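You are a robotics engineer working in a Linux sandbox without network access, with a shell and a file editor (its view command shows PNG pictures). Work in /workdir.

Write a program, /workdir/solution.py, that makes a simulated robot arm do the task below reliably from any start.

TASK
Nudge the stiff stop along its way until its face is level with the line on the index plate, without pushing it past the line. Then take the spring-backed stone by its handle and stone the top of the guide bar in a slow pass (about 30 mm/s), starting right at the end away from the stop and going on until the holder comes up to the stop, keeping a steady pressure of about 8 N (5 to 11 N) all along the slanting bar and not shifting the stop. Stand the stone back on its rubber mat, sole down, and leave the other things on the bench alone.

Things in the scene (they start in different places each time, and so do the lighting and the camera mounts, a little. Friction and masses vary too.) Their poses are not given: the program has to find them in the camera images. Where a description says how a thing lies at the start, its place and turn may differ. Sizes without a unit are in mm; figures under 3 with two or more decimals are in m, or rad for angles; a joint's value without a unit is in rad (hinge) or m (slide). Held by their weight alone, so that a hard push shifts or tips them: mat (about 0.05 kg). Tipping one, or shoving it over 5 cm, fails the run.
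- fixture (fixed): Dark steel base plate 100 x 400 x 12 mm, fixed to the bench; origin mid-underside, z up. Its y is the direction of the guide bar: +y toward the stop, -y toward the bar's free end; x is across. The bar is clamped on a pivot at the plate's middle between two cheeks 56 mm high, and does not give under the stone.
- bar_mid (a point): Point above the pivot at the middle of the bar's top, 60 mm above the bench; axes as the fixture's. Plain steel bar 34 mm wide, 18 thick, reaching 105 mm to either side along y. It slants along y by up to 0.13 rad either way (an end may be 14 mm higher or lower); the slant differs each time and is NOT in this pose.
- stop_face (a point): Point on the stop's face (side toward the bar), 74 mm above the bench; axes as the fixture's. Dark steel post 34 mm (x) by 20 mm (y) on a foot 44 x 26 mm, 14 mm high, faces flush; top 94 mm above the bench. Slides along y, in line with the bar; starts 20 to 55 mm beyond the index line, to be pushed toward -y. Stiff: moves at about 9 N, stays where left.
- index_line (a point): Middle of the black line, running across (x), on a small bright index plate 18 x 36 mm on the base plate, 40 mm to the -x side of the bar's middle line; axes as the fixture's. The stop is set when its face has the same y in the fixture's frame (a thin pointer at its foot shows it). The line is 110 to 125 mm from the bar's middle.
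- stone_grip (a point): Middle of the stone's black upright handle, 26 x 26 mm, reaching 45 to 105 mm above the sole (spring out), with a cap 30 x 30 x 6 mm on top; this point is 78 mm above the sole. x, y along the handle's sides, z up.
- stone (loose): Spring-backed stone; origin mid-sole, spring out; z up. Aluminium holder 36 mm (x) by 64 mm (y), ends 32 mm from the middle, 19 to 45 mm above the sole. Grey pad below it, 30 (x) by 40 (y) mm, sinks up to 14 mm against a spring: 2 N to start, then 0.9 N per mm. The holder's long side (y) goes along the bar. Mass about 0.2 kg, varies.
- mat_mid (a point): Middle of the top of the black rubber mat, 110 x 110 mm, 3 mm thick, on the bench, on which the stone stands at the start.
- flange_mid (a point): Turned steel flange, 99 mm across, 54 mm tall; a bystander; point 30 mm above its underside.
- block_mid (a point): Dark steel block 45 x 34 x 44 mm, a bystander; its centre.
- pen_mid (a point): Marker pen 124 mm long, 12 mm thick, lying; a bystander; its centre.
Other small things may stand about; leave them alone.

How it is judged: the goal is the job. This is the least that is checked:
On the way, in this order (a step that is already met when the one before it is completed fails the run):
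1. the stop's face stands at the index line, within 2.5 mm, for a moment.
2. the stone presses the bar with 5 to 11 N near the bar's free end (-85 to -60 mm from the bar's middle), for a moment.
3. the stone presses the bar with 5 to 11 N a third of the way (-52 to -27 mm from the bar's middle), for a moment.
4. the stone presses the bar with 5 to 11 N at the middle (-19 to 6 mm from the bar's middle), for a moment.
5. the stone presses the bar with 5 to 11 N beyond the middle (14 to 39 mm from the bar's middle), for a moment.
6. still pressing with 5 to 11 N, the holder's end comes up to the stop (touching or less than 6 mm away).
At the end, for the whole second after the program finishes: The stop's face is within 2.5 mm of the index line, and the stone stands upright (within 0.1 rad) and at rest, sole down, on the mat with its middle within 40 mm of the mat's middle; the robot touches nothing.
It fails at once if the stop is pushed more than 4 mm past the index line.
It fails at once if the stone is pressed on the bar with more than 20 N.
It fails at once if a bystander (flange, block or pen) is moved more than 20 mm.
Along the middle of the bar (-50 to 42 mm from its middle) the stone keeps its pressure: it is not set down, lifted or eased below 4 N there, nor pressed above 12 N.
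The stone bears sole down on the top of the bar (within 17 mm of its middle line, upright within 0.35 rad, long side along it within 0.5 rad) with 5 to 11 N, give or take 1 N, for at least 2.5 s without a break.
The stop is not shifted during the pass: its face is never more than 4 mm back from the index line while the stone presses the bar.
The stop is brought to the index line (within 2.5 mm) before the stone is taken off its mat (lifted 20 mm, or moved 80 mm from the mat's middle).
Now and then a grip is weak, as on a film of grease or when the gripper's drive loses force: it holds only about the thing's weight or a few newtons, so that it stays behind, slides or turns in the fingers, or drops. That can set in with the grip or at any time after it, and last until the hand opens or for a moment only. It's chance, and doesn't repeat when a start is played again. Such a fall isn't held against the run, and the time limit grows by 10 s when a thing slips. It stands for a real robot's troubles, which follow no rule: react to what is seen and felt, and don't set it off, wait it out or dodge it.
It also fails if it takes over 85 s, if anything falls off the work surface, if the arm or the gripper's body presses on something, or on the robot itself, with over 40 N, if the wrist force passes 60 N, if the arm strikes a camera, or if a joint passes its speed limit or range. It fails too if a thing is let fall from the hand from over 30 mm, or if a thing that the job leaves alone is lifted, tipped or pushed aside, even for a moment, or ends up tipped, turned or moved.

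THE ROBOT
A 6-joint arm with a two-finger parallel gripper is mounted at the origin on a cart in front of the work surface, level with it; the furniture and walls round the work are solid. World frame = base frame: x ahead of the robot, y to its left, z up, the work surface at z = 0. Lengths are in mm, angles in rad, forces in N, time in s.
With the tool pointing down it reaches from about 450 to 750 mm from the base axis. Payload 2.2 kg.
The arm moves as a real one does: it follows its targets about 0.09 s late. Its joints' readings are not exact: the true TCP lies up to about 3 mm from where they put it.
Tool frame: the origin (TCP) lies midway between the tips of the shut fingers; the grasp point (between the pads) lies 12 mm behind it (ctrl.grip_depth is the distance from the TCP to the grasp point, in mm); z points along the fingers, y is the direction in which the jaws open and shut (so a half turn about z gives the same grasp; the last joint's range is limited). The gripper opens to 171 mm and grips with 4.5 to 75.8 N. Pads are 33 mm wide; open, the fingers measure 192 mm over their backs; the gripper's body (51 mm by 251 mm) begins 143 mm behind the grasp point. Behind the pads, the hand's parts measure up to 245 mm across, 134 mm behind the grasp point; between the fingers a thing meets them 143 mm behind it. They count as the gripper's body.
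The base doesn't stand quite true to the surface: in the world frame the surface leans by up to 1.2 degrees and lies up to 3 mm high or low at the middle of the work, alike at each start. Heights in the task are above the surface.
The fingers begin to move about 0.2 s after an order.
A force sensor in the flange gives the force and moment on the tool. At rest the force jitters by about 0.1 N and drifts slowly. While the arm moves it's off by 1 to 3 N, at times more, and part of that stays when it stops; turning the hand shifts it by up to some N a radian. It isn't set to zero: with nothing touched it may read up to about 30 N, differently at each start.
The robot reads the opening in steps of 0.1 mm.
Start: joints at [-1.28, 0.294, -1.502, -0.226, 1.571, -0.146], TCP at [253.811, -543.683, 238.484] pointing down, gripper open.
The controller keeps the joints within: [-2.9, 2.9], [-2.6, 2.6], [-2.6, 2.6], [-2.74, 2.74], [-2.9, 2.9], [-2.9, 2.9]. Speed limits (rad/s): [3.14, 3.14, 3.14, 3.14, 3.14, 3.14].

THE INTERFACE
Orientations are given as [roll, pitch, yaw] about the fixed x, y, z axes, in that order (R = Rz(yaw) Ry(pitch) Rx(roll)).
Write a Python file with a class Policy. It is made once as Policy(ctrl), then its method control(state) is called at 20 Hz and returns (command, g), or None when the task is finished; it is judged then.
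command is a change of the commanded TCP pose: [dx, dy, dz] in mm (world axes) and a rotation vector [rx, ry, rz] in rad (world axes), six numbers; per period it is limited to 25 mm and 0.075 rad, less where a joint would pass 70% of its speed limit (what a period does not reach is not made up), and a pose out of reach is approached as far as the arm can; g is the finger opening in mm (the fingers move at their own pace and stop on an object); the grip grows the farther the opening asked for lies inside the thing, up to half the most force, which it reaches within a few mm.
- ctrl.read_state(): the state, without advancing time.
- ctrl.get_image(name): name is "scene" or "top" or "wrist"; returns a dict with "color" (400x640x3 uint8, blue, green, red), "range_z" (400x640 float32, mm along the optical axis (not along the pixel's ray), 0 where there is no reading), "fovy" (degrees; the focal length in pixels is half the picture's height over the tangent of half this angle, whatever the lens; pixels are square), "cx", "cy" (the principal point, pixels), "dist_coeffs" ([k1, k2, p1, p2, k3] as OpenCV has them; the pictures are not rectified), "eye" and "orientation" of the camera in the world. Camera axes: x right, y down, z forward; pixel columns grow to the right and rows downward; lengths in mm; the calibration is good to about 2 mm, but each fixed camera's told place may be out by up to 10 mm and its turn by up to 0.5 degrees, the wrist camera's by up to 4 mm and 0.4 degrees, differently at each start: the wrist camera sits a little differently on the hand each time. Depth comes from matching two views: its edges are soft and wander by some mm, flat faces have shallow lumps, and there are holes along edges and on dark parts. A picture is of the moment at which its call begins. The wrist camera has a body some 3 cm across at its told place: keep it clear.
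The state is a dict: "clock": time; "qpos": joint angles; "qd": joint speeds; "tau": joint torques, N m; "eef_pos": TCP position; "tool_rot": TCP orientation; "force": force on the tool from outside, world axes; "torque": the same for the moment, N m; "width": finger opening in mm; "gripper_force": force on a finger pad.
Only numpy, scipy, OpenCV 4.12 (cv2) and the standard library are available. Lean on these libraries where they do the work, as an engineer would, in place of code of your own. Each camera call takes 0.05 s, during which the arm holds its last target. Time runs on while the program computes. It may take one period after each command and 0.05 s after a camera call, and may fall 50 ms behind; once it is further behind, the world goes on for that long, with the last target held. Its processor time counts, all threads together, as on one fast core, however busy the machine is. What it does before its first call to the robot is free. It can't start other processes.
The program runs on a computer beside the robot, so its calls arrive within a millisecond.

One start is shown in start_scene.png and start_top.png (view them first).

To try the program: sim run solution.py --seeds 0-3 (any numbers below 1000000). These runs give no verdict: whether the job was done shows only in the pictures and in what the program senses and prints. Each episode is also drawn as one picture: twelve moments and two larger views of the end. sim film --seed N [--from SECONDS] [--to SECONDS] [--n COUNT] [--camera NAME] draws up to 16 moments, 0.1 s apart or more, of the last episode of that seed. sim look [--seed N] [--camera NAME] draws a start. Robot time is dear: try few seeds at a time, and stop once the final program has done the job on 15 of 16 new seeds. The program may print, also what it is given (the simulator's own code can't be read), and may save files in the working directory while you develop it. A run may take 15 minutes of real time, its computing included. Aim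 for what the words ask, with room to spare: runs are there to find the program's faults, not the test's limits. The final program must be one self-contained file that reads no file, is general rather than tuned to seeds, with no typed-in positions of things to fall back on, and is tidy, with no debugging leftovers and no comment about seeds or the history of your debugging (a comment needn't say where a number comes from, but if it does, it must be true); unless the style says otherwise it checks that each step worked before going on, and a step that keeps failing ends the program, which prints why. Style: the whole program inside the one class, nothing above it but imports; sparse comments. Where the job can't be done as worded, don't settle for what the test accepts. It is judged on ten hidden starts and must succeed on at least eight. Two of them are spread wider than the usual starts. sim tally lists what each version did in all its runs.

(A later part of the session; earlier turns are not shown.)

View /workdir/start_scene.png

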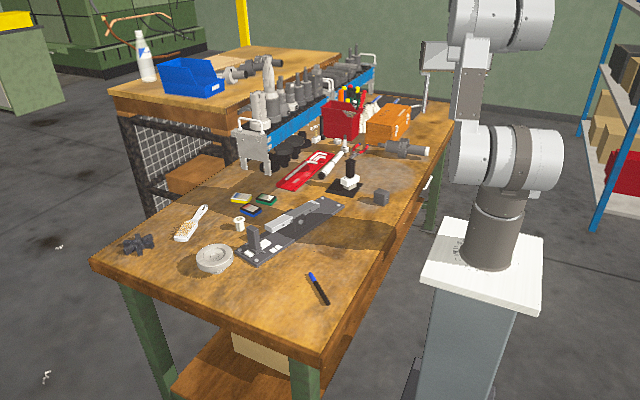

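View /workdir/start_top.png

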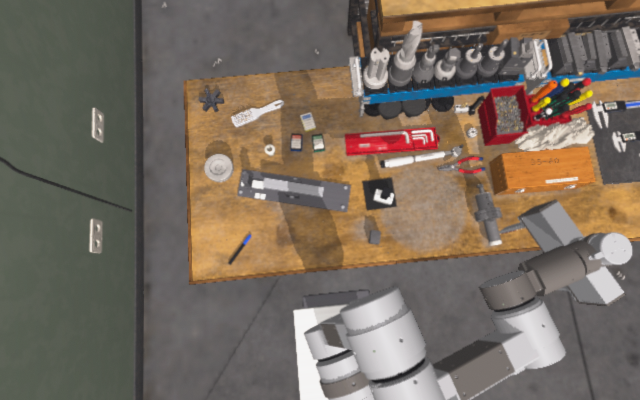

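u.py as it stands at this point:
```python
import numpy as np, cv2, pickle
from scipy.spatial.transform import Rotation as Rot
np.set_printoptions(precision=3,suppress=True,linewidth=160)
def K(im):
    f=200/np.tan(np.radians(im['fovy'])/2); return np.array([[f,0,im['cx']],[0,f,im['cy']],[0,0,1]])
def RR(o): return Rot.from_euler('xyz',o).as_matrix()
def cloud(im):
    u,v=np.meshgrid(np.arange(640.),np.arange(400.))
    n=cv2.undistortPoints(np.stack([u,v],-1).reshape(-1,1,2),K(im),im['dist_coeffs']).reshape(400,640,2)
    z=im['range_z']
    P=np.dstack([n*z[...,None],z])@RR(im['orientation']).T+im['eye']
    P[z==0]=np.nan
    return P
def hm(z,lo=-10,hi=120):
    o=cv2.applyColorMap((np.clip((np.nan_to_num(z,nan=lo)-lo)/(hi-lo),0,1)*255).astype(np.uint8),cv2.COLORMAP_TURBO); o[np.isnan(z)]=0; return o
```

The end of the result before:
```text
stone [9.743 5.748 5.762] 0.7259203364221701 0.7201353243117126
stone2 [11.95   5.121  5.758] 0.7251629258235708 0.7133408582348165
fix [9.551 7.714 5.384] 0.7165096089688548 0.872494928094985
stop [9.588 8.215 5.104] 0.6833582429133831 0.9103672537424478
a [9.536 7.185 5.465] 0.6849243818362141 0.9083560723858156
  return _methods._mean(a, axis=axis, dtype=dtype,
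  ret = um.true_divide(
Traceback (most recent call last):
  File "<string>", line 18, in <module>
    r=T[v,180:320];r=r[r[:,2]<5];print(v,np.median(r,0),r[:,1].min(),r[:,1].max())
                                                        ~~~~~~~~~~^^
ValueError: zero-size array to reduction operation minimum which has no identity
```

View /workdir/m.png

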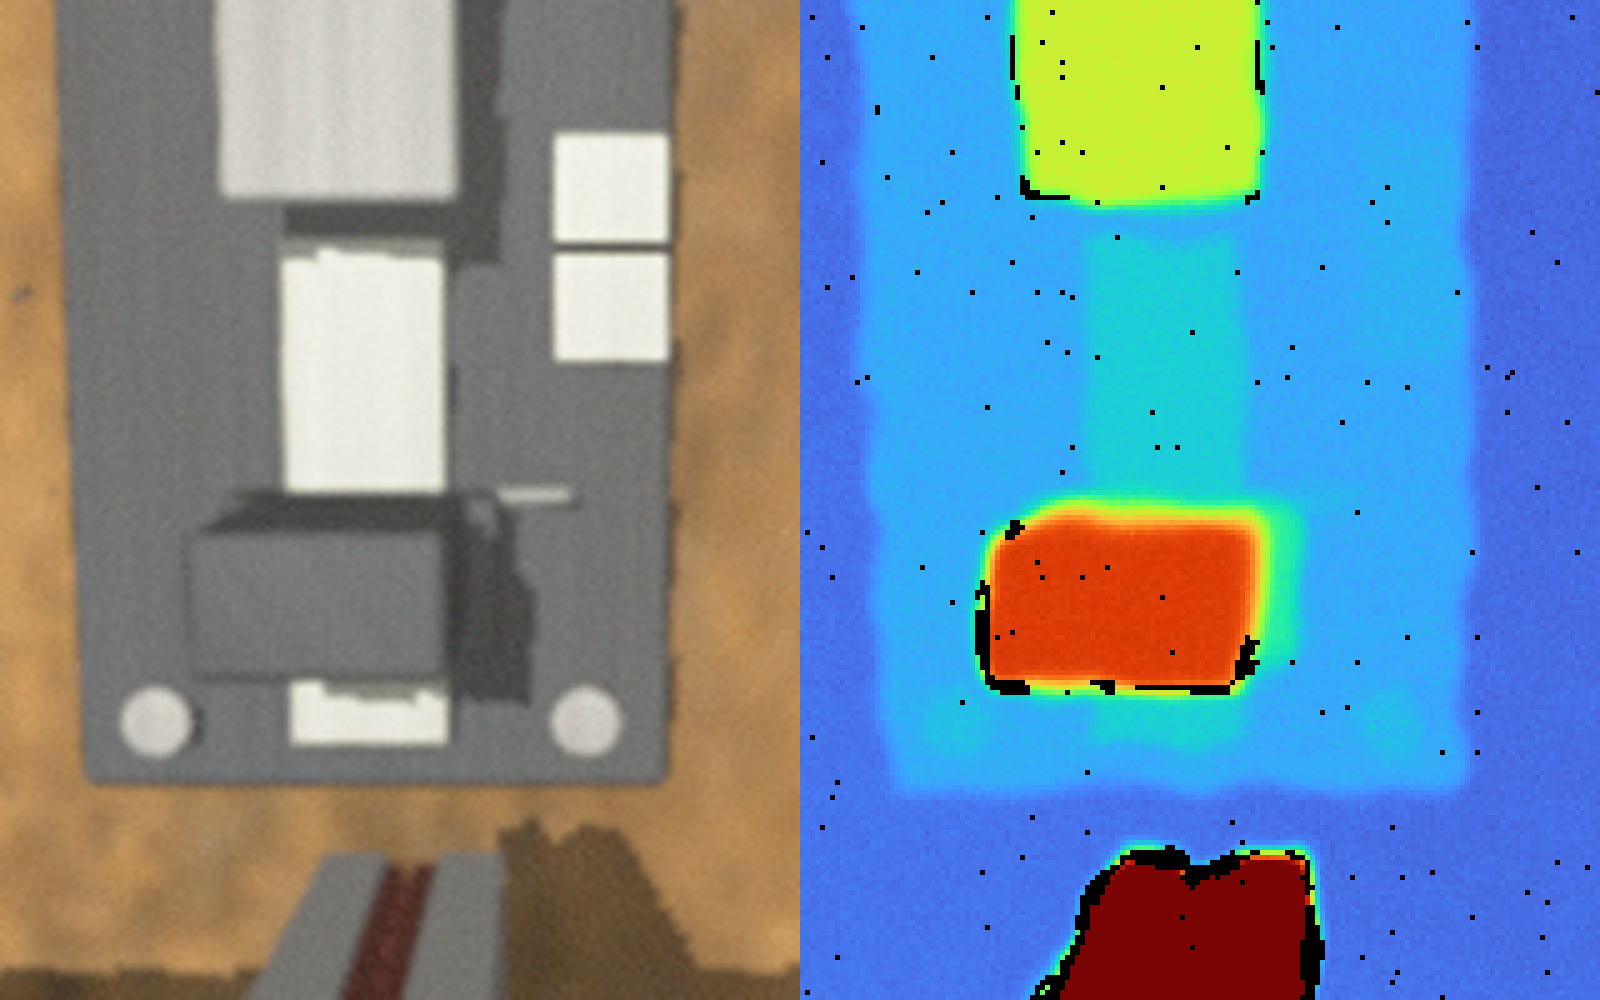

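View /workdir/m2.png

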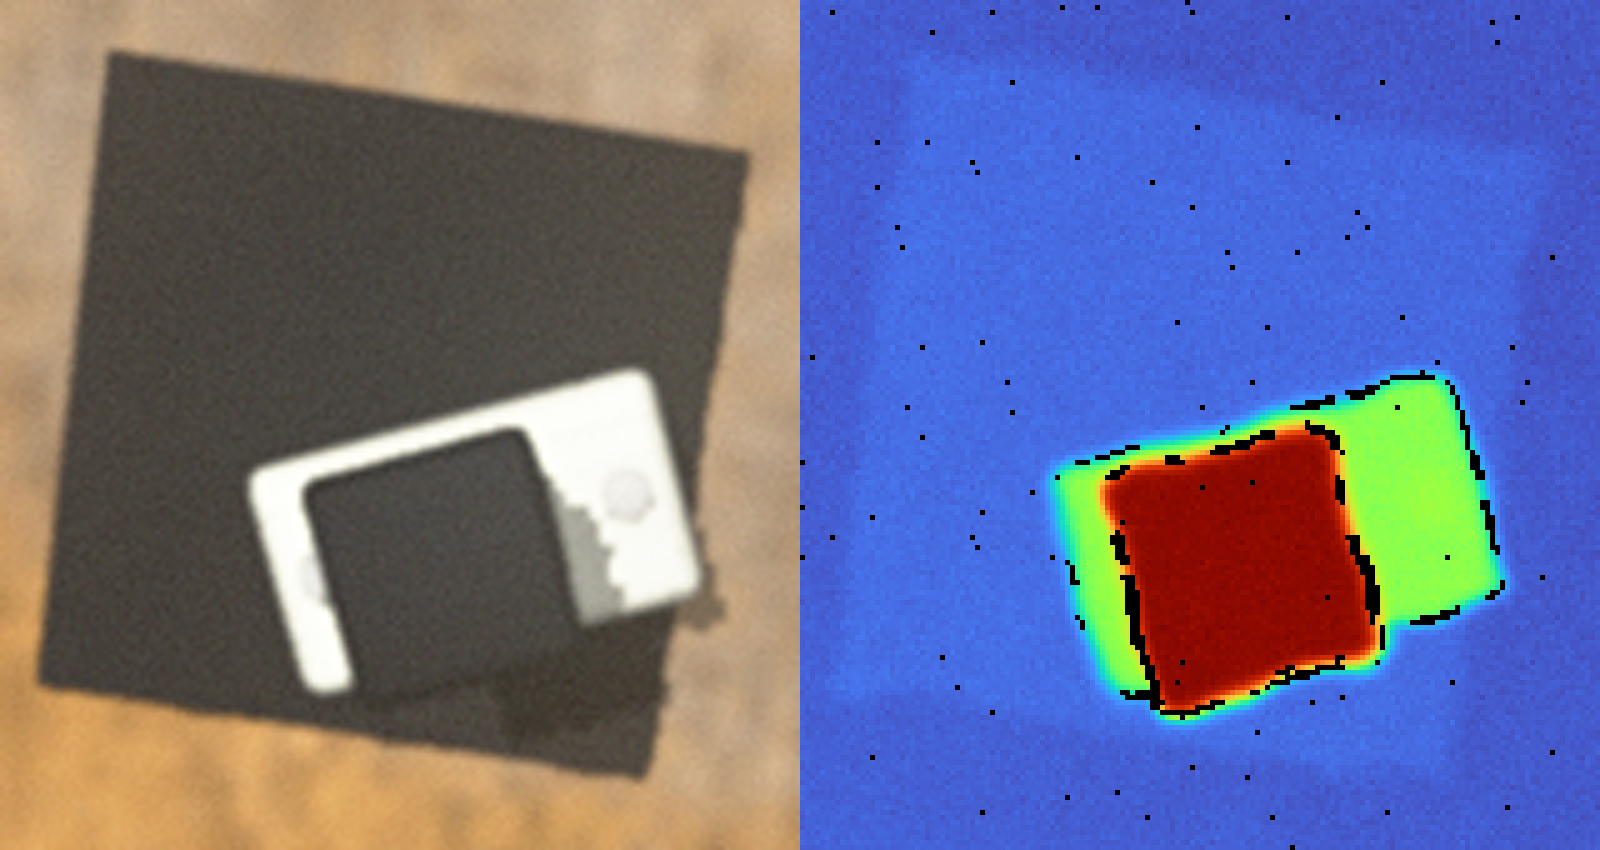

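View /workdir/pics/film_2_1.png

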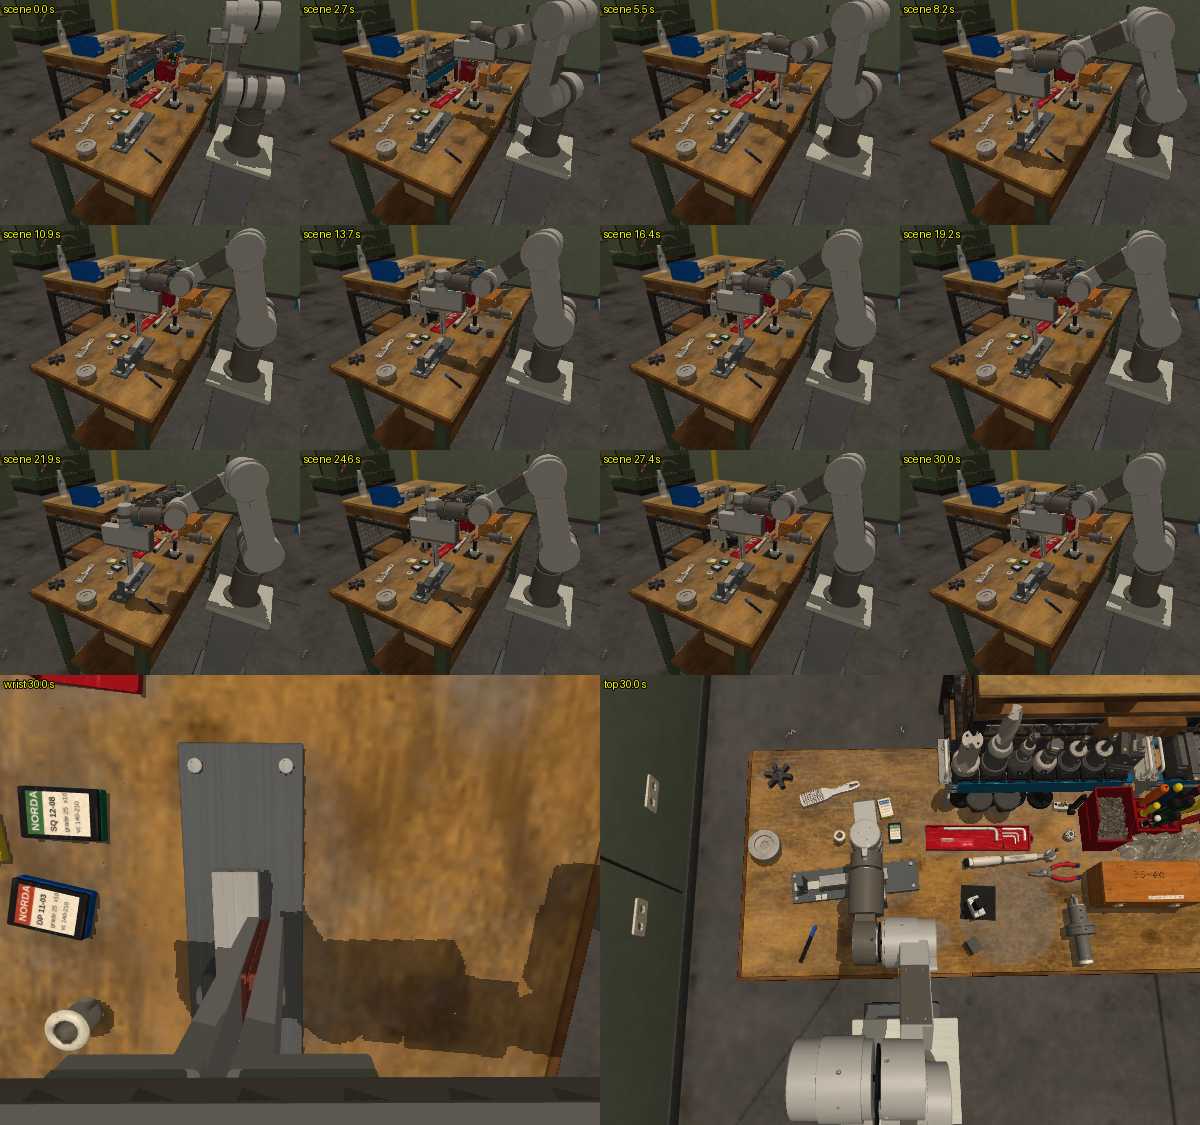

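```bash
cd /workdir; python3 -c "
from u import *
log,ims=pickle.load(open('d/e1.pkl','rb'))
out=[]
for n in ['stone','stone2','fix']:
    w,st=ims[n];R=RR(st['tool_rot']);T=(cloud(w)-st['eef_pos'])@R
    e=R.T@(w['eye']-st['eef_pos'])
    c=w['color'].astype(float)
    red=(c[...,2]>1.35*c[...,1])&(T[...,2]<5)&(T[...,2]>-90)
    red=cv2.morphologyEx(red.astype(np.uint8),cv2.MORPH_CLOSE,np.ones((3,3)))>0
    for sg in (-1,1):
        m=red&(T[...,1]*sg>0);me=cv2.erode(m.astype(np.uint8),np.ones((7,7)))>0
        q=T[me];y=np.nanmedian(q[:,1]);A=np.c_[q[:,0],q[:,2]+45,np.ones(len(q))];print(n,sg,y,st['width'],np.linalg.lstsq(A,q[:,1])[0],e)
        xs,zs=np.meshgrid(np.arange(-30,30,.2),np.arange(-100,15,.2))
        Pw=np.stack([xs,np.full_like(xs,y),zs],-1).reshape(-1,3)@R.T+st['eef_pos']
        pc=(Pw-w['eye'])@RR(w['orientation']);uv=cv2.projectPoints(pc,np.zeros(3),np.zeros(3),K(w),w['dist_coeffs'])[0].reshape(*xs.shape,2).astype(np.float32)
        o=cv2.remap(w['color'],uv,None,cv2.INTER_CUBIC);cv2.line(o,(150,0),(150,600),(0,255,0));cv2.line(o,(0,500),(300,500),(0,255,0));out.append(o)
cv2.imwrite('m.png',np.hstack(out[2:]))
w,st=ims['stop'];T=(cloud(w)-st['eef_pos'])@RR(st['tool_rot'])
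for v in range(216,345,8):
    r=T[v,180:320];r=r[r[:,2]<5]
    if len(r):print(v,np.median(r,0),r[:,1].min(),r[:,1].max())
"
```

View /workdir/m.png

```text
stone -1 -87.72621393843856 170.973 [ -0.002   0.004 -87.696] [  77.872   17.582 -238.343]
stone 1 83.41059671316668 170.973 [-0.007 -0.007 83.328] [  77.872   17.582 -238.343]
stone2 -1 -87.83549103248787 170.973 [ -0.001   0.003 -87.805] [  77.932   17.565 -238.399]
stone2 1 83.4550874627372 170.973 [-0.011 -0.004 83.417] [  77.932   17.565 -238.399]
fix -1 -87.72781247850975 170.973 [ -0.      0.006 -87.688] [  77.924   17.581 -238.322]
fix 1 83.43096208854732 170.973 [-0.011 -0.011 83.361] [  77.924   17.581 -238.322]
216 [ 14.255  -2.324 -10.037] -14.245268219233957 7.524189487889354
224 [ 14.984  -2.271 -27.785] -15.324256019282691 8.330551520618728
232 [ 14.766  -2.002 -40.514] -15.69889801747733 8.923954215401979
240 [ 15.293  -1.532 -54.096] -17.807496564180965 8.37073543729648
248 [ 15.523  -2.512 -65.352] -20.64005834573075 8.143303135404686
256 [ 15.345  -0.645 -74.28 ] -13.487625998544226 9.15131664502916
264 [ 15.498  -0.914 -83.273] -14.565510700409042 9.203855744329253
272 [ 15.44   -1.71  -90.985] -13.363076379704303 9.35102151311571
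280 [ 15.355  -2.614 -97.945] -13.470346742974783 9.653152145508077
288 [  15.067   -3.583 -104.001] -20.820107119988617 9.792458752180828
296 [  14.861   -4.022 -109.527] -43.137094513652485 10.144563881493786
304 [  14.973   -4.335 -115.31 ] -15.399068300497598 9.995543188839594
312 [  15.259   -4.826 -121.061] -19.192894682448046 10.009417097043208
320 [  15.362   -4.847 -126.064] -16.98984911408724 10.514023546971192
328 [  15.291   -4.725 -130.54 ] -21.959844979362177 10.714419487200308
336 [  15.056   -4.725 -134.266] -16.28112174686469 10.730987331109349
344 [  16.255   -5.249 -139.999] -25.549821831108357 11.459959535907615
```

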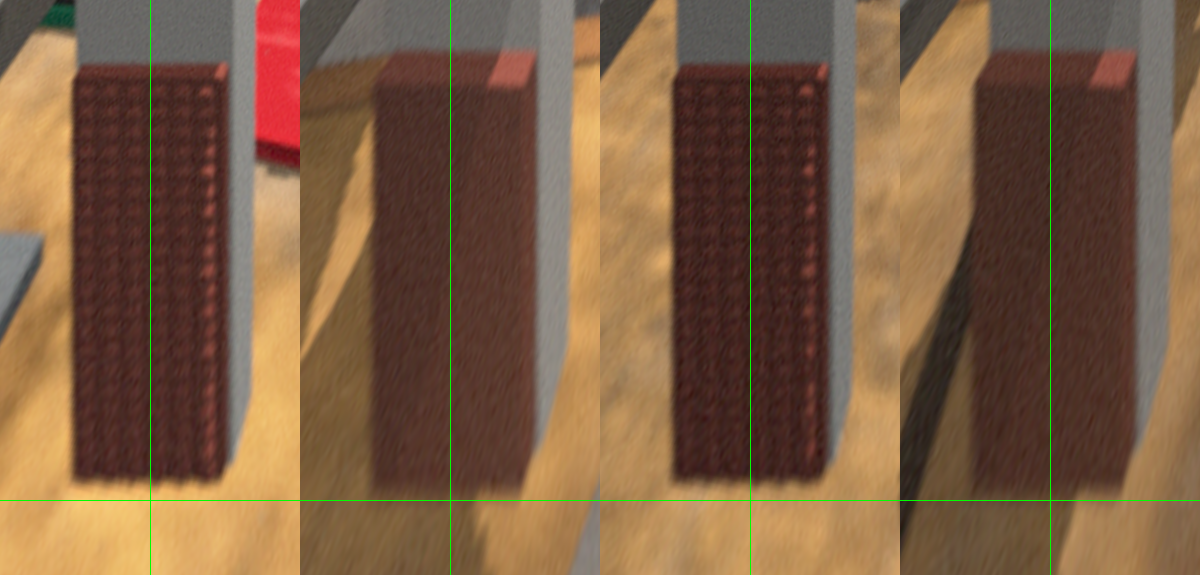

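```bash
cd /workdir; cat > solution.py <<'E'
import cv2
import numpy as np
from scipy import ndimage
from scipy.spatial.transform import Rotation


class Policy:
    """Sets the stop to the index line, stones the bar and stands the stone back on its mat."""

    DT = 0.05
    PRESS, PRELOAD, SPRING = 8.0, 2.0, 0.9
    PASS_SPEED = 30.0
    HOLDER_TOP = 45.0
    END_GAP = 1.5
    UP = np.array([0.0, 0.0, 1.0])

    class Failure(Exception):
        pass

    class Frame:
        def __init__(self, origin, up, heading):
            z = up / np.linalg.norm(up)
            x = np.cross(heading, z)
            x /= np.linalg.norm(x)
            self.o, self.x, self.y, self.z = np.array(origin, float), x, np.cross(z, x), z
            self.R = np.column_stack([self.x, self.y, self.z])

        def local(self, points):
            return (points - self.o) @ self.R

        def at(self, x, y, z):
            return self.o + self.R @ [x, y, z]

        def moved(self, x, y, z=0.0, turn=0.0):
            return type(self)(self.at(x, y, z), self.z, self.R @ [-np.sin(turn), np.cos(turn), 0])

        def hand(self, turn=0.0):
            """Tool pointing down this frame's z; unturned, the jaws close along its y."""
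            return Rotation.from_matrix(self.R) * Rotation.from_euler("xz", [np.pi, turn])

    def __init__(self, ctrl):
        cv2.setNumThreads(1)
        self.ctrl = ctrl
        self.rays = {}
        self.camera_shift = 0.0
        self.jaw = 171.0
        self.pos = self.rot = self.sent = None
        self.job = self.run()

    def control(self, state):
        self.state = state
        self.tcp = np.array(state["eef_pos"])
        self.tool = Rotation.from_euler("xyz", state["tool_rot"])
        self.force = np.array(state["force"])
        if self.sent is None:
            self.adopt_pose()
        try:
            next(self.job)
        except StopIteration:
            return None
        except self.Failure as why:
            print(f"Stopped: {why}")
            return None
        step = np.r_[self.pos - self.sent[0], (self.rot * self.sent[1].inv()).as_rotvec()]
        self.sent = self.pos, self.rot
        return step, self.jaw

    # ---- the job ----

    def run(self):
        self.survey()
        yield from self.measure_bar()
        yield from self.set_stop()
        yield from self.take_stone()
        yield from self.stone_bar()
        yield from self.put_back()

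    def survey(self):
        view = self.look("top")
        p = view["points"]
        near = (p[..., 0] > 280) & (p[..., 0] < 850) & (np.abs(p[..., 1]) < 620)
        bench = self.bench_frame(p[near], np.array([280.0, -620.0, 0.0]), np.array([0.0, 1.0, 0.0]))
        cell, size = 4.0, (310, 143)
        q = bench.local(p[near])
        ix = np.clip((q[:, 1::-1] / cell).astype(int), 0, np.array(size) - 1)
        height = np.full(size, np.nan, np.float32)
        height[ix[:, 0], ix[:, 1]] = q[:, 2]
        height = height[tuple(ndimage.distance_transform_edt(np.isnan(height), False, False, True))]
        height = cv2.copyMakeBorder(np.clip(height, 0, 130), *[30] * 4, cv2.BORDER_CONSTANT)

        v, u = (np.mgrid[-45:46, -45:46] * cell)
        best = (np.inf,)
        for turn in np.radians(np.arange(-90, 90, 4)):
            x = np.abs(u * np.cos(turn) + v * np.sin(turn))
            y = np.abs(v * np.cos(turn) - u * np.sin(turn))
            model = np.where((x < 18) & (y < 105), 60, np.where(x < 50, 12, 0)).astype(np.float32)
            used = ((x < 65) & (y < 130)).astype(np.float32)
            cost = cv2.matchTemplate(height, model, cv2.TM_SQDIFF, mask=used) / used.sum()
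            low, _, spot, _ = cv2.minMaxLoc(cost)
            best = min(best, (low, turn, spot))
        if best[0] > 13 ** 2:
            raise self.Failure("the fixture is not to be seen")
        fixture = bench.moved(*(np.array(best[2]) + 15.5) * cell, turn=best[1])
        x, y, z = fixture.local(p[near]).T
        if np.sign(y[(np.abs(x) < 25) & (np.abs(np.abs(y) - 165) < 45) & (z > 65)]).sum() < 0:
            fixture = fixture.moved(0, 0, turn=np.pi)
        self.fixture = fixture

        shade = self.flatten(view, bench, (0, size[1] * cell), (0, size[0] * cell), 3, cell).max(axis=2)
        dark = (shade < 0.45 * np.median(shade)).astype(np.float32)
        height = height[30:-30, 30:-30]
        score = cv2.blur(dark * (height < 25), (25, 25), borderType=cv2.BORDER_CONSTANT)
        v, u = np.mgrid[:size[0], :size[1]] * cell
        x, y, _ = fixture.local(bench.o + np.outer(u, bench.x) + np.outer(v, bench.y)).T
        score[((np.abs(x) < 85) & (np.abs(y) < 235)).reshape(size)] = 0
        score[ndimage.maximum_filter(height, 25) < 35] = 0
        _, high, _, spot = cv2.minMaxLoc(score)
        if high < 0.2:
            raise self.Failure("the mat is not to be seen")
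        self.mat = bench.moved(*np.array(spot) * cell)
        self.notes = best, high

    def measure_bar(self):
        """Each end is measured from straight above it, so the camera's tilt error drops out."""
        ends = []
        for y in (-70, 70):
            yield from self.go(self.fixture.at(-35, y + 17, 160), self.fixture.hand(), speed=400)
            if not ends:
                self.calibrate_camera()
            view = self.look()
            self.fixture, top, slope = self.find_bar(view)
            ends.append(self.fixture.at(0, y, top + slope * y))
        along = (ends[1] - ends[0]) / np.linalg.norm(ends[1] - ends[0])
        along = self.fixture.y + self.fixture.z * (along @ self.fixture.z) / (along @ self.fixture.y)
        self.bar = self.Frame(ends[1] - 70 * along, np.cross(self.fixture.x, along), along)
        self.line = self.find_line(view, self.fixture)[1]
        self.face = self.find_face(view, self.fixture)
        print("bar", self.notes, self.fixture.o, self.fixture.y, top, slope, along @ self.fixture.z, self.line, self.face, self.camera_shift)

    def set_stop(self):
        fix = self.fixture
        self.jaw = 0.0
        behind = self.face + 20 + 16.5 + 12
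        hand = self.within_wrist_range(fix.hand(np.pi / 2), fix.at(0, behind, 0))
        yield from self.go(fix.at(-3, behind, 125), hand)
        yield from self.grip(0.0)
        gap = self.stop_gap()
        if (yield from self.touch(-fix.z, 51, 50, 8)):
            raise self.Failure("something is in the way behind the stop")
        if not (yield from self.touch(-fix.y, 25, 14, 4)):
            raise self.Failure("the fingers did not meet the stop")
        for _ in range(8):
            yield from self.wait(0.3)
            gap = self.stop_gap()
            print("gap", gap, self.fixture.local(self.tcp), self.force)
            if gap < 0.5:
                break
            push = gap - 4 if gap > 8 else 0.85 * gap
            yield from self.glide(self.pos - push * fix.y, speed=30, accel=100)
        yield from self.glide(self.pos + 8 * fix.y)
        yield from self.go(self.pos + 60 * fix.z)
        gap = self.stop_gap()
        print("gap", gap)
        if abs(gap) > 2:
            raise self.Failure(f"the stop stands {gap:.1f} mm from the line")
        self.face = self.line + gap

    def take_stone(self):
        self.jaw = 70.0
        yield from self.glide(self.pos + 30 * self.UP)
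        yield from self.go(self.mat.at(-40, 17, 160), self.fixture.hand(), speed=350)
        view = self.look()
        self.mat = self.find_mat(view)
        stone = self.find_stone(view, self.mat.o)
        print("mat", self.mat.o, "stone", stone.o, stone.y)
        self.jaw = 46.0
        yield from self.go(stone.at(0, 0, 135), stone.hand())
        if (yield from self.touch(-stone.z, 135 - 56, 70, 7)):
            raise self.Failure("the fingers met the stone's handle")
        yield from self.grip(37.0)
        if not (yield from self.touch(-stone.z, 24, 8, 2.5)):
            raise self.Failure("the fingers did not meet the holder")
        yield from self.grip(10.0)
        print("grip", stone.local(self.tcp), self.state["width"], self.state["gripper_force"])
        self.look()
        yield from self.go(self.pos + 25 * stone.z)
        self.look()

    def stone_bar(self):
        bar, fix = self.bar, self.fixture
        start = bar.at(0, -84, self.HOLDER_TOP + 12)
        yield from self.glide(self.pos + self.UP * (start[2] + 5 - self.pos[2]))
        yield from self.go(start, bar.hand())
        self.look()
        zero = yield from self.mean_force(0.4)
        if not (yield from self.touch(-bar.z, 25, 6, 5.0)):
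            raise self.Failure("the stone did not meet the bar")
        for _ in range(2):
            yield from self.wait(0.25)
            press = ((yield from self.mean_force(0.3)) - zero) @ bar.z
            print("press", press, bar.local(self.tcp))
            yield from self.glide(self.pos - bar.z * (self.PRESS - press) / self.SPRING)
        yield from self.wait(0.25)
        self.look()
        sunk = (self.PRESS - self.PRELOAD) / self.SPRING
        reach = max(fix.local(bar.at(0, 32, h - sunk))[1] for h in (19, self.HOLDER_TOP))
        end = (self.face - self.END_GAP - reach) / (bar.y @ fix.y)
        speed = 0.0
        while (left := end - bar.local(self.pos)[1]) > 0.01:
            speed = min(speed + 5, self.PASS_SPEED, 4 + 3 * left)
            self.pos = self.pos + bar.y * min(speed * self.DT, left)
            yield
        yield from self.wait(0.5)
        print("end", bar.local(self.tcp), bar.R.T @ (self.force - zero))
        self.look()
        yield from self.go(self.pos + 20 * bar.z - 6 * bar.y)
        print("off", bar.R.T @ ((yield from self.mean_force(0.4)) - zero))
        self.look()

    def put_back(self):
        mat = self.Frame(self.mat.o, self.mat.z, self.fixture.y)
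        yield from self.glide(self.bar.at(0, -84, self.HOLDER_TOP + 14))
        yield from self.glide(mat.at(0, 0, self.pos[2] - mat.o[2]), mat.hand())
        yield from self.go(mat.at(0, 0, self.HOLDER_TOP + 14))
        if not (yield from self.touch(-mat.z, 25, 8, 3.0)):
            raise self.Failure("the stone did not meet the mat")
        yield from self.grip(50.0)
        yield from self.go(mat.at(0, 0, 160))
        stone = self.find_stone(self.look(), mat.o)
        print("put", mat.local(stone.o))

    # ---- motion ----

    def adopt_pose(self):
        self.pos, self.rot = self.sent = self.tcp, self.tool

    def wait(self, seconds):
        for _ in range(round(seconds / self.DT)):
            yield

    def mean_force(self, seconds):
        readings = []
        for _ in self.wait(seconds):
            yield
            readings.append(self.force)
        return np.mean(readings, axis=0)

    def glide(self, pos, rot=None, speed=220.0, accel=700.0):
        p0, r0 = self.pos, self.rot
        turn = np.zeros(3) if rot is None else (rot * r0.inv()).as_rotvec()
        length, angle = np.linalg.norm(pos - p0), np.linalg.norm(turn)
        seconds = max(1.5 * length / speed, np.sqrt(6 * length / accel), 1.5 * angle / 1.3, np.sqrt(1.5 * angle))
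        count = int(seconds / self.DT) + 1
        for u in np.arange(1, count + 1) / count:
            u = u * u * (3 - 2 * u)
            self.pos, self.rot = p0 + u * (pos - p0), Rotation.from_rotvec(u * turn) * r0
            yield

    def go(self, pos, rot=None, **pace):
        """Move through free space, come to rest and make up what was not reached."""
        rot = self.rot if rot is None else rot
        for _ in range(3):
            yield from self.glide(pos, rot, **pace)
            yield from self.wait(0.35)
            if np.linalg.norm(self.tcp - pos) < 1.5 and (self.tool * rot.inv()).magnitude() < 0.005:
                return
            yield from self.wait(0.15)
            self.adopt_pose()
        raise self.Failure(f"the arm cannot reach {np.round(pos)}")

    def touch(self, direction, distance, speed, force):
        """Advance until the force against the motion passes a limit; says whether it did."""
        zero = yield from self.mean_force(0.2)
        felt, gone, after = [0.0], 0.0, 0
        while after < 3:
            step = min(speed * self.DT, distance - gone)
            gone += step
            after += step < 1e-6
            self.pos = self.pos + step * direction
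            yield
            felt.append((zero - self.force) @ direction)
            if min(felt[-2:]) > force or felt[-1] > force + 3:
                return True
        return False

    def grip(self, opening):
        self.jaw = opening
        widths = []
        while len(widths) < 8 or np.ptp(widths[-4:]) > 0.25 and len(widths) < 50:
            yield
            widths.append(self.state["width"])

    def within_wrist_range(self, hand, pos):
        x = hand.apply([1, 0, 0])
        twist = np.arctan2(x[1], x[0]) - np.arctan2(pos[1], pos[0])
        return Rotation.from_rotvec(self.UP * (np.clip(twist, -2.7, 2.7) - twist)) * hand

    # ---- vision ----

    def look(self, name="wrist"):
        view = self.ctrl.get_image(name)
        rows, cols = view["range_z"].shape
        f = rows / 2 / np.tan(np.radians(view["fovy"]) / 2)
        view["K"] = np.array([[f, 0, view["cx"]], [0, f, view["cy"]], [0, 0, 1]])
        if name not in self.rays:
            pixels = np.mgrid[:cols, :rows].T.reshape(-1, 1, 2).astype(np.float32)
            flat = cv2.undistortPoints(pixels, view["K"], np.array(view["dist_coeffs"]))
            self.rays[name] = np.dstack([flat.reshape(rows, cols, 2), np.ones((rows, cols), np.float32)])
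        view["R"] = Rotation.from_euler("xyz", view["orientation"]).as_matrix()
        view["eye"] = np.array(view["eye"]) + self.tool.apply([0, self.camera_shift * (name == "wrist"), 0])
        depth = np.where(view["range_z"] > 0, view["range_z"], np.nan)
        view["points"] = cv2.transform(self.rays[name] * depth[..., None], np.c_[view["R"], view["eye"]])
        return view

    def calibrate_camera(self):
        """The open pads lie evenly about the TCP, which shows the wrist camera's sideways error."""
        view = self.look()
        x, y, z = self.tool.inv().apply(view["points"].reshape(-1, 3) - self.tcp).T
        pads = (np.abs(x) < 8) & (z > -70) & (z < -20) & (np.abs(np.abs(y) - self.state["width"] / 2) < 10)
        sides = y[pads & (y < 0)], y[pads & (y > 0)]
        if min(map(len, sides)) < 100:
            raise self.Failure("the wrist camera does not show the pads")
        self.camera_shift -= np.mean([np.median(side) for side in sides])

    @staticmethod
    def robust_fit(A, b, tolerances):
        keep = np.ones(len(b), bool)
        for tolerance in tolerances:
            fit = np.linalg.lstsq(A[keep], b[keep], rcond=None)[0]
            keep = np.abs(b - A @ fit) < tolerance
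        return fit

    def bench_frame(self, points, where, heading):
        p = points.reshape(-1, 3)[::7]
        p = p[np.abs(p[:, 2]) < 25]
        A = np.c_[p[:, :2] - where[:2], np.ones(len(p))]
        a, b, c = self.robust_fit(A, p[:, 2], (8, 5, 3, 2.5, 2, 2, 2))
        return self.Frame([*where[:2], c], np.array([-a, -b, 1]), heading)

    @staticmethod
    def flatten(view, frame, xs, ys, z, cell):
        """The picture laid out on a level of the frame: columns along x, rows along y."""
        H = view["R"].T @ np.column_stack([frame.x * cell, frame.y * cell, frame.at(xs[0], ys[0], z) - view["eye"]])
        size = round((xs[1] - xs[0]) / cell), round((ys[1] - ys[0]) / cell)
        maps = cv2.initUndistortRectifyMap(view["K"], np.array(view["dist_coeffs"]), np.linalg.inv(H),
                                           np.eye(3), size, cv2.CV_32FC1)
        return cv2.remap(view["color"].astype(np.float32), *maps, cv2.INTER_LINEAR)

    def largest_patch(self, mask, least, what):
        labels, _ = ndimage.label(mask)
        sizes = np.bincount(labels.ravel(), minlength=2)[1:]
        if sizes.max() < least:
            raise self.Failure(f"{what} is not to be seen")
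        return labels == 1 + sizes.argmax()

    def find_bar(self, view):
        frame = self.bench_frame(view["points"], self.fixture.o, self.fixture.y)
        x, y, z = np.moveaxis(frame.local(view["points"]), 2, 0)
        bar = view["points"][self.largest_patch((np.abs(x) < 50) & (np.abs(y) < 135) & (z > 38) & (z < 82), 3000, "the bar")]
        for _ in range(3):
            x, y, z = frame.local(bar).T
            A = np.c_[np.ones(len(y)), y]
            core = np.abs(x - np.median(x)) < 11
            top, slope = self.robust_fit(A[core], z[core], (4, 2, 1.5, 1.5))
            face = (np.abs(z - top - slope * y) < 3) & (np.abs(y) > 35)
            side, skew = self.robust_fit(A[face], x[face], (22, 22))
            ends = np.percentile(y[face], [0.5, 99.5])
            frame = frame.moved(side, ends.mean(), turn=-np.arctan(skew))
        if abs(np.ptp(ends) - 207) > 10 or abs(top - 60) > 5:
            raise self.Failure("what was taken for the bar has the wrong size")
        return frame, top, slope

    @staticmethod
    def stripe(image, cell, width, flank):
        """How much brighter a thin stripe along the rows is than both of its flanks."""
        smooth = cv2.GaussianBlur(cv2.blur(image, (round(width / cell) | 1, 1)), (1, 0), 1, sigmaY=0.5 / cell)
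        shift = round(flank / cell)
        return smooth, smooth - np.maximum(np.roll(smooth, shift, 0), np.roll(smooth, -shift, 0))

    def find_line(self, view, frame):
        cell = 0.2
        grey = self.flatten(view, frame, (-62, -20), (95, 140), 13, cell).mean(axis=2)
        smooth, score = self.stripe(-grey, cell, 18, 3)
        row, col = np.unravel_index(score[25:-25].argmax(), score[25:-25].shape)
        if score[25 + row, col] < 12:
            raise self.Failure("the index line is not to be seen")
        row += 20 + smooth[row + 20:row + 31, col].argmax()
        return -62 + col * cell, 95 + row * cell

    def find_face(self, view, frame):
        x, y, z = np.moveaxis(frame.local(view["points"]), 2, 0)
        top = self.largest_patch((np.abs(x) < 30) & (y > 100) & (y < 215) & (np.abs(z - 94) < 4), 200, "the stop")
        return np.percentile(y[top], [3, 97]).mean() - 10

    def stop_gap(self):
        """How far the stop's pointer stands beyond the index line."""
        view = self.look()
        frame = self.bench_frame(view["points"], self.fixture.at(0, self.line, 0), self.fixture.y).moved(0, -self.line)
        x, line = self.find_line(view, frame)
        face, cell = self.find_face(view, frame), 0.2
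        grey = self.flatten(view, frame, (x + 11, x + 16), (face - 9, face + 9), 15, cell).mean(axis=(1, 2))
        smooth, score = self.stripe(grey[:, None], cell, 0, 2.6)
        row = 20 + score[20:-20].argmax()
        print("   line", x, line, "face", face, "pointer", face - 9 + row * cell, score[row, 0])
        if score[row, 0] < 6:
            return face - line
        return face - 9 + (row - 4 + smooth[row - 4:row + 5].argmax()) * cell - line

    def find_mat(self, view):
        frame = self.bench_frame(view["points"], self.mat.o, self.fixture.y)
        shade = self.flatten(view, frame, (-120, 120), (-120, 120), 3, 1.0).max(axis=2)
        dark = ndimage.binary_opening(shade < 0.45 * np.percentile(shade, 75), np.ones((5, 5)))
        patch = self.largest_patch(dark, 4000, "the mat")
        centre, size, _ = cv2.minAreaRect(cv2.findNonZero(patch.astype(np.uint8)))
        print("mat size", size)
        return frame.moved(*np.array(centre) - 120, 3)

    def find_stone(self, view, where):
        frame = self.bench_frame(view["points"], where, self.fixture.y).moved(0, 0, 3)
        q = frame.local(view["points"])
        cap = q[self.largest_patch((np.hypot(q[..., 0], q[..., 1]) < 100) & (np.abs(q[..., 2] - 111) < 5), 400, "the stone")]
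        centre = np.array(cv2.minAreaRect(cap[:, :2].astype(np.float32))[0])
        holder = q[(np.linalg.norm(q[..., :2] - centre, axis=2) < 40) & (np.abs(q[..., 2] - self.HOLDER_TOP) < 3)]
        _, size, angle = cv2.minAreaRect(holder[:, :2].astype(np.float32))
        turn = np.radians(angle + 90 * (size[0] > size[1]))
        print("stone size", size, np.median(cap[:, 2]), np.median(holder[:, 2]))
        return frame.moved(*centre, turn=(turn + np.pi / 2) % np.pi - np.pi / 2)
E
cat > hook.py <<'E'

import pickle, time, os, traceback
Base = Policy
class Policy(Base):
    def __init__(s, ctrl):
        np.set_printoptions(precision=2, suppress=True, linewidth=200)
        s.log=[]; s.ims=[]
        super().__init__(ctrl)
    def look(s, name="wrist"):
        v=super().look(name)
        s.ims.append((name, s.where(), dict(s.state), {k:x for k,x in v.items() if k!='points'}))
        return v
    def where(s):
        import sys
        f=sys._getframe(2); n=[]
        while f and f.f_code.co_name!='control': n.append(f.f_code.co_name); f=f.f_back
        return '/'.join(n[::-1][1:])
    def stack(s):
        g=s.job; n=[]
        while g is not None and hasattr(g,'gi_code'): n.append(g.gi_code.co_name); g=g.gi_yieldfrom
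        return '/'.join(n[1:])
    def control(s, st):
        try: r=super().control(st)
        except Exception: print(traceback.format_exc()); r=None
        s.log.append(dict(st, pos=s.pos, jaw=s.jaw, tag=s.stack()))
        if r is None:
            fr={k:(v.o,v.R) for k,v in vars(s).items() if isinstance(v,s.Frame)}
            fr.update({k:getattr(s,k,None) for k in('line','face','camera_shift')})
            n=len(os.listdir('d')); pickle.dump((s.log,s.ims,fr),open(f'd/r{n}.pkl','wb')); print('saved',n,'t',st['clock'])
        return r
E
cat > t0.py <<'E'
from u import *
import solution,time
D=pickle.load(open('d/e0.pkl','rb'))
class C:
    def get_image(s,n): return dict(D[n])
p=solution.Policy(C());p.tool=Rot.identity();t=time.process_time();p.survey();print(time.process_time()-t,p.notes,p.fixture.o,p.fixture.y,p.mat.o)
log,ims=pickle.load(open('d/e1.pkl','rb'))
def use(n):
    D['wrist'],p.state=ims[n];p.tcp=p.state['eef_pos'];p.tool=Rot.from_euler('xyz',p.state['tool_rot'])
use('fix');p.calibrate_camera();v=p.look();print(p.camera_shift);p.fixture,a,b=p.find_bar(v);print(p.fixture.o,p.fixture.y,a,b,p.find_line(v,p.fixture),p.find_face(v,p.fixture));p.line=117
use('stop');print(p.stop_gap())
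for n in('stone','stone2'):
    use(n);v=p.look();print(p.find_mat(v).o);s=p.find_stone(v,p.mat.o);print(s.o,s.y)
print(p.fixture.hand().as_euler('xyz'),p.fixture.hand(np.pi/2).as_euler('xyz'))
E
python3 t0.py
```

```text
Traceback (most recent call last):
  File "/workdir/t0.py", line 6, in <module>
    p=solution.Policy(C());p.tool=Rot.identity();t=time.process_time();p.survey();print(time.process_time()-t,p.notes,p.fixture.o,p.fixture.y,p.mat.o)
                                                                       ~~~~~~~~^^
  File "/workdir/solution.py", line 102, in survey
    raise self.Failure("the fixture is not to be seen")
solution.Policy.Failure: the fixture is not to be seen
```

```bash
cd /workdir; sed -i 's/        if best\[0\] > 13 \*\* 2:/        self.dbg = height, best\n&/' solution.py; cat > t1.py <<'E'
exec(open('t0.py').read().split('p=solution')[0])
p=solution.Policy(C());p.tool=Rot.identity()
try:p.survey()
except Exception as e: print(e)
print(p.dbg[1]);cv2.imwrite('m.png',cv2.resize(hm(p.dbg[0]),None,fx=3,fy=3,interpolation=0))
E
python3 t1.py
```

View /workdir/m.png

```text
the fixture is not to be seen
(877.6279907226562, np.float64(-1.5707963267948966), (0, 0))
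```

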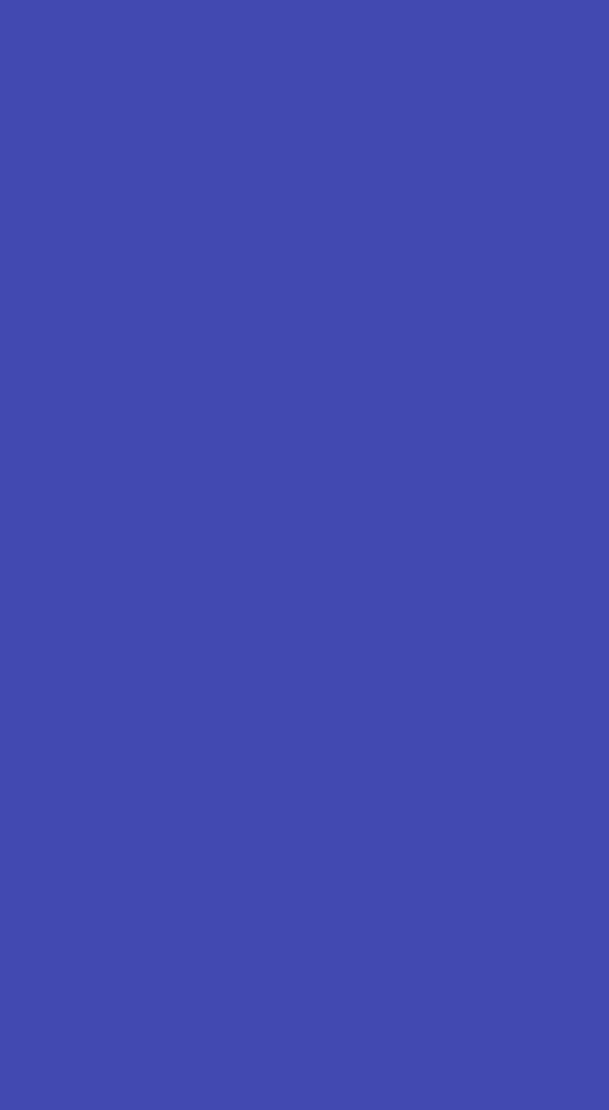

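```bash
cd /workdir; sed -i '/self.dbg/d; s/np.isnan(height), False, False, True)/np.isnan(height), return_distances=False, return_indices=True)/; s/fix.hand(np.pi \/ 2)/fix.hand(-np.pi \/ 2)/' solution.py; python3 t0.py
```

```text
1.2393032449999999 ((147.532958984375, np.float64(0.10471975511965978), (59, 180)), 0.6000000238418579) [577.947 161.948  -1.739] [-0.105  0.994  0.011] [ 495.972 -228.026   -6.695]
2.1463256382941154
[576.269 150.403   6.336] [-0.099  0.995  0.007] 59.99872132526553 -0.04494658737043453 (np.float64(-39.2), np.float64(110.2)) 146.98431816973567
   line -38.8 109.6 face 148.40993754582604 pointer 149.60993754582603 51.43454
40.009937545826034
mat size (107.73665618896484, 107.7048110961914)
[ 501.62  -239.187    6.57 ]
stone size (59.5667610168457, 38.75414276123047) 110.74557961045282 45.008354159973734
[ 483.069 -224.226    6.488] [0.939 0.345 0.011]
mat size (107.78387451171875, 107.64075469970703)
[ 501.642 -239.452    6.758]
stone size (60.96721649169922, 40.83781433105469) 110.67010337536291 45.02584431535995
[ 482.199 -224.837    6.616] [0.932 0.361 0.012]
[-3.135 -0.01   0.099] [ 3.131 -0.007  1.67 ]
```

```bash
cd /workdir; cat >> t0.py <<'E'
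for n in ('stop','fix'):
    use(n);v=p.look();fr=p.bench_frame(v['points'],p.fixture.at(0,117,0),p.fixture.y).moved(0,-117)
    q=fr.local(v['points']);print('eye',fr.local(v['eye']))
    for nm,xs,ys in [('rail',(-8,8),(120,135)),('idx',(-45,-35),(98,122)),('plate',(25,40),(110,140)),('foot',(-21,-18),(155,170)),('top',(-8,8),(155,163))]:
        m=(q[...,0]>xs[0])&(q[...,0]<xs[1])&(q[...,1]>ys[0])&(q[...,1]<ys[1]);print(nm,np.median(q[m][:,2]))
    o=[]
    for z in (13,15,20,26,94):
        f=cv2.resize(p.flatten(v,fr,(-55,25),(85,195),z,.25),None,fx=1,fy=1).astype(np.uint8)
        for y in range(90,195,10): cv2.line(f,(0,(y-85)*4),(320,(y-85)*4),(0,0,255) if y==150 else (0,160,0))
        o.append(f)
    cv2.imwrite(f'm_{n}.png',np.hstack(o))
    for nm,xs,z,ys in [('ptr',(-28,-23),15,(144,155)),('rail',(-8,8),20,(144,155)),('topf',(-8,8),94,(144,155)),('topb',(-8,8),94,(164,175)),('line',(-45,-35),13,(105,115))]:
        print(nm,ys[0],p.flatten(v,fr,xs,ys,z,.5).mean((1,2)).astype(int))
cv2.imwrite('m.png',np.vstack([cv2.imread('m_stop.png'),cv2.imread('m_fix.png')]))
E
python3 t0.py | tail -22
```

View /workdir/m.png

```text
eye [-30.506 125.076 369.316]
rail 20.143347533343228
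idx 14.093417059914374
plate 11.88788113643942
foot 28.216613352787657
top 94.23359651878594
ptr 144 [115 115 114 115 115 115 116 119 133 149 167 173 173 154 136 123 116 112 112 111 111 112]
rail 144 [231 230 230 231 231 231 230 222 209 174 138 101  82  70  70  71  72  72  72  72  73  76]
topf 144 [121  85  71  70  71  72  70  71  75  83  95 107 114 118 119 121 120 120 120 120 120 119]
topb 164 [116 116 116 116 115 111 106 104 114 131 148 155 166 179 193 201 203 203 203 203 203 203]
line 105 [234 234 234 235 236 233 227 186 144 103 115 150 200 227 236 235 234 234 233 233]
eye [-54.708 -22.901 440.416]
rail 19.840871844673714
idx 14.117326605022535
plate 11.904762089807434
foot 29.653561634860708
top 93.72549507150326
ptr 144 [ 67  67  67  67  67  67  67  70  75  83  92 100 102 105  99  93  85  76  70  68  66  66]
rail 144 [137 137 137 137 138 137 134 129 118 106  91  76  66  57  52  50  49  50  50  51  52  52]
topf 144 [ 52  52  51  50  50  51  53  55  57  59  62  64  66  67  68  69  69  71  74  82  91 100]
topb 164 [119 119 119 118 117 117 118 120 124 129 132 134 134 134 134 134 134 135 136 137 138 139]
line 105 [139 140 140 139 138 134 126 116 100  87  81  75  91 106 118 130 135 138 139 139]
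```

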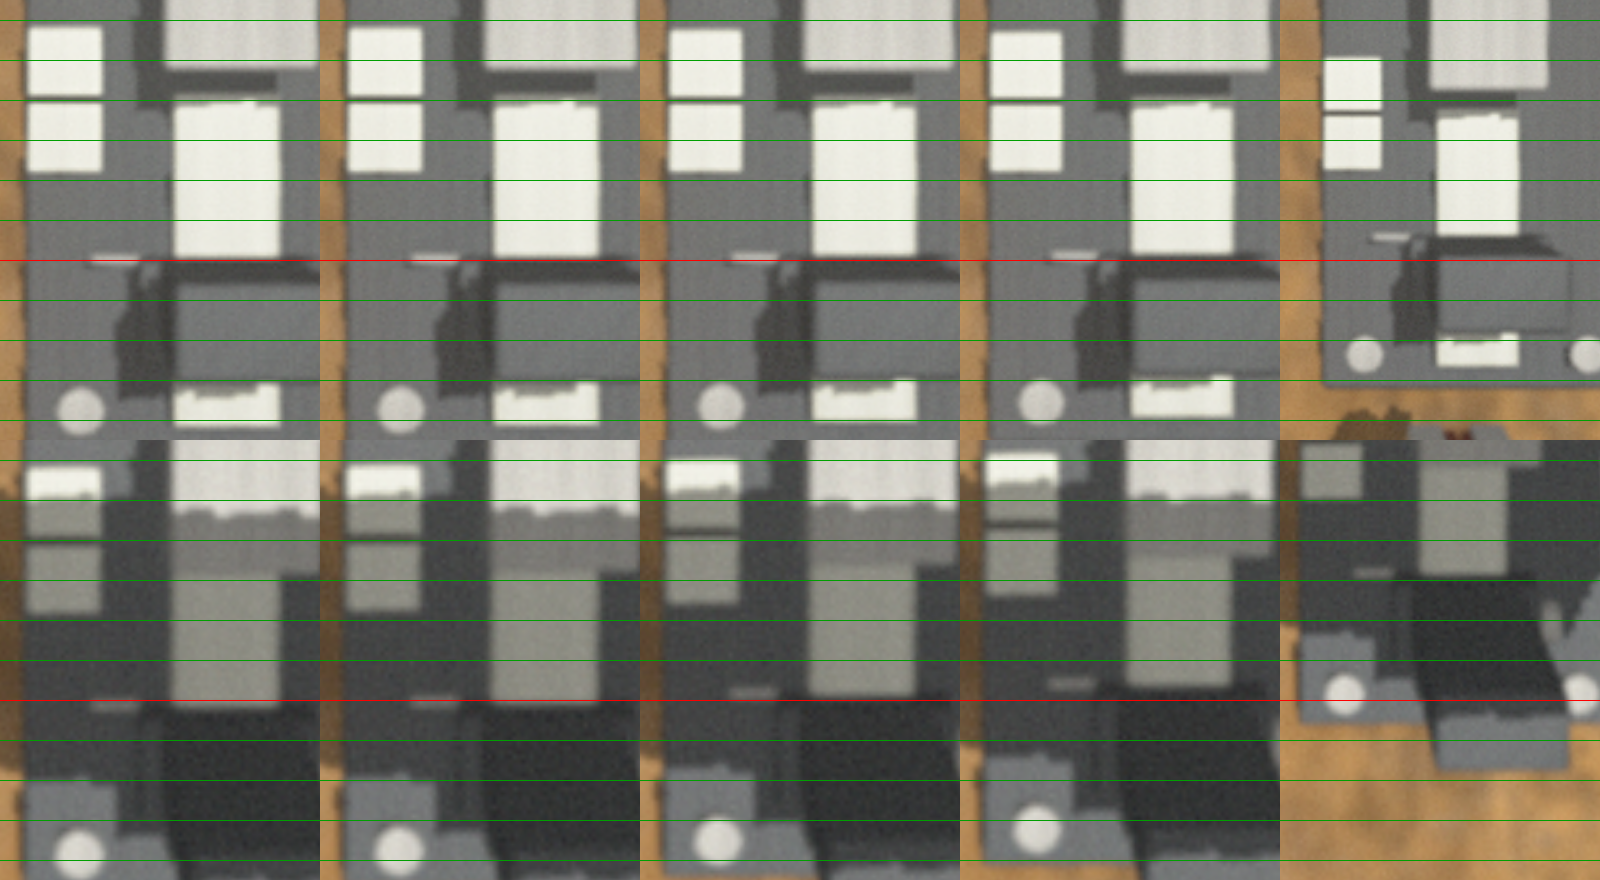

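```bash
cd /workdir; python3 - <<'E'
s=open('solution.py').read()
s=s.replace("(95, 140), 13, cell","(95, 140), 14, cell").replace("13 ** 2","17 ** 2")
s=s.replace("smooth[row - 4:row + 5].argmax()) * cell - line","smooth[row - 4:row + 5].argmax()) * cell - 0.8 - line")
s=s.replace("""        holder = q[(np.linalg.norm(q[..., :2] - centre, axis=2) < 40) & (np.abs(q[..., 2] - self.HOLDER_TOP) < 3)]
""","""        holder = (np.linalg.norm(q[..., :2] - centre, axis=2) < 40) & (np.abs(q[..., 2] - self.HOLDER_TOP) < 3)
        holder = q[ndimage.binary_opening(holder, np.ones((3, 3)))]
""")
open('solution.py','w').write(s)
E
cat > go.sh <<'E'
cat solution.py hook.py $2 > dev.py; sim run dev.py --seeds $1
E
python3 t0.py | head -12; sh go.sh 2
```

```text
1.2767394879999998 ((147.532958984375, np.float64(0.10471975511965978), (59, 180)), 0.6000000238418579) [577.947 161.948  -1.739] [-0.105  0.994  0.011] [ 495.972 -228.026   -6.695]
2.1463256382941154
[576.269 150.403   6.336] [-0.099  0.995  0.007] 59.99872132526553 -0.04494658737043453 (np.float64(-39.2), np.float64(110.0)) 146.98431816973567
   line -38.8 109.8 face 148.40993754582604 pointer 149.60993754582603 51.43454
39.00993754582602
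mat size (107.73665618896484, 107.7048110961914)
[ 501.62  -239.187    6.57 ]
stone size (59.5667610168457, 32.74169921875) 110.74557961045282 45.010182614885274
[ 483.069 -224.226    6.488] [0.939 0.345 0.011]
mat size (107.78387451171875, 107.64075469970703)
[ 501.642 -239.452    6.758]
stone size (60.61705780029297, 33.48828887939453) 110.67010337536291 45.04212490795799
seed 2: ran (50.0 s, 0.75 s of it while the program computed)
  peaks (forces smoothed over 0.04 s; joint_speed as a share of its limit): {'wrist_N': 13.76, 'joint_speed': 0.57}
  printed:
    bar ((118.41085052490234, np.float64(-0.24434609527920614), (54, 169)), 0.7103999853134155) [547.04 113.62   2.21] [0.26 0.97 0.  ] 60.46658900590738 -0.017147939464863926 -0.012275623919865074 120.2 151.00950605840077 -1.1819666402531652
       line -39.2 122.8 face 154.15537200334853 pointer 155.95537200334854 65.39758
       line -38.8 123.0 face 154.63289410204834 pointer 155.63289410204834 77.18251
    gap 31.63289410204834 [ -3.53 187.87  74.69] [  6.12   4.57 -15.37]
       line -39.4 123.0 face 127.44629775082663 pointer 128.24629775082664 70.66753
    gap 4.246297750826628 [ -3.65 160.44  74.71] [  5.94   4.2  -16.65]
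       line -39.0 123.0 face 123.74968438434007 pointer 124.54968438434007 70.473785
    gap 0.7496843843400711 [ -3.64 156.85  74.72] [  6.96   4.13 -17.57]
       line -39.4 123.0 face 123.03254494409077 pointer 123.83254494409077 71.313675
    gap 0.03254494409077324 [ -3.61 156.23  74.73] [  6.62   4.55 -17.18]
       line -39.4 122.8 face 121.93544344502791 pointer 123.73544344502791 59.21286
    gap -0.06455655497208568
    mat size (110.15535736083984, 110.59248352050781)
    stone size (34.315818786621094, 61.32756042480469) 111.50339430772493 45.41524632170582
    mat [ 492.83 -219.29    2.55] stone [ 519.33 -226.1     2.72] [0.11 0.99 0.  ]
    grip [ 0.41  0.11 45.83] 28.798000000000002 37.87609722465277
    press 5.967378631850571 [  0.56 -83.58  44.52]
    press 8.008866934494586 [  0.32 -83.64  41.92]
    end [ 0.12 84.63 40.29] [-0.56 -2.07  9.42]
    off [-0.14 -0.21  0.01]
    stone size (34.47526168823242, 60.94334411621094) 111.57731998922094 45.08142416346209
    put [-0.43  0.39  0.09]
    saved 2 t 48.4833
seed 2 drawn, picture: /workdir/pics/film_3_2.png
1 run
```

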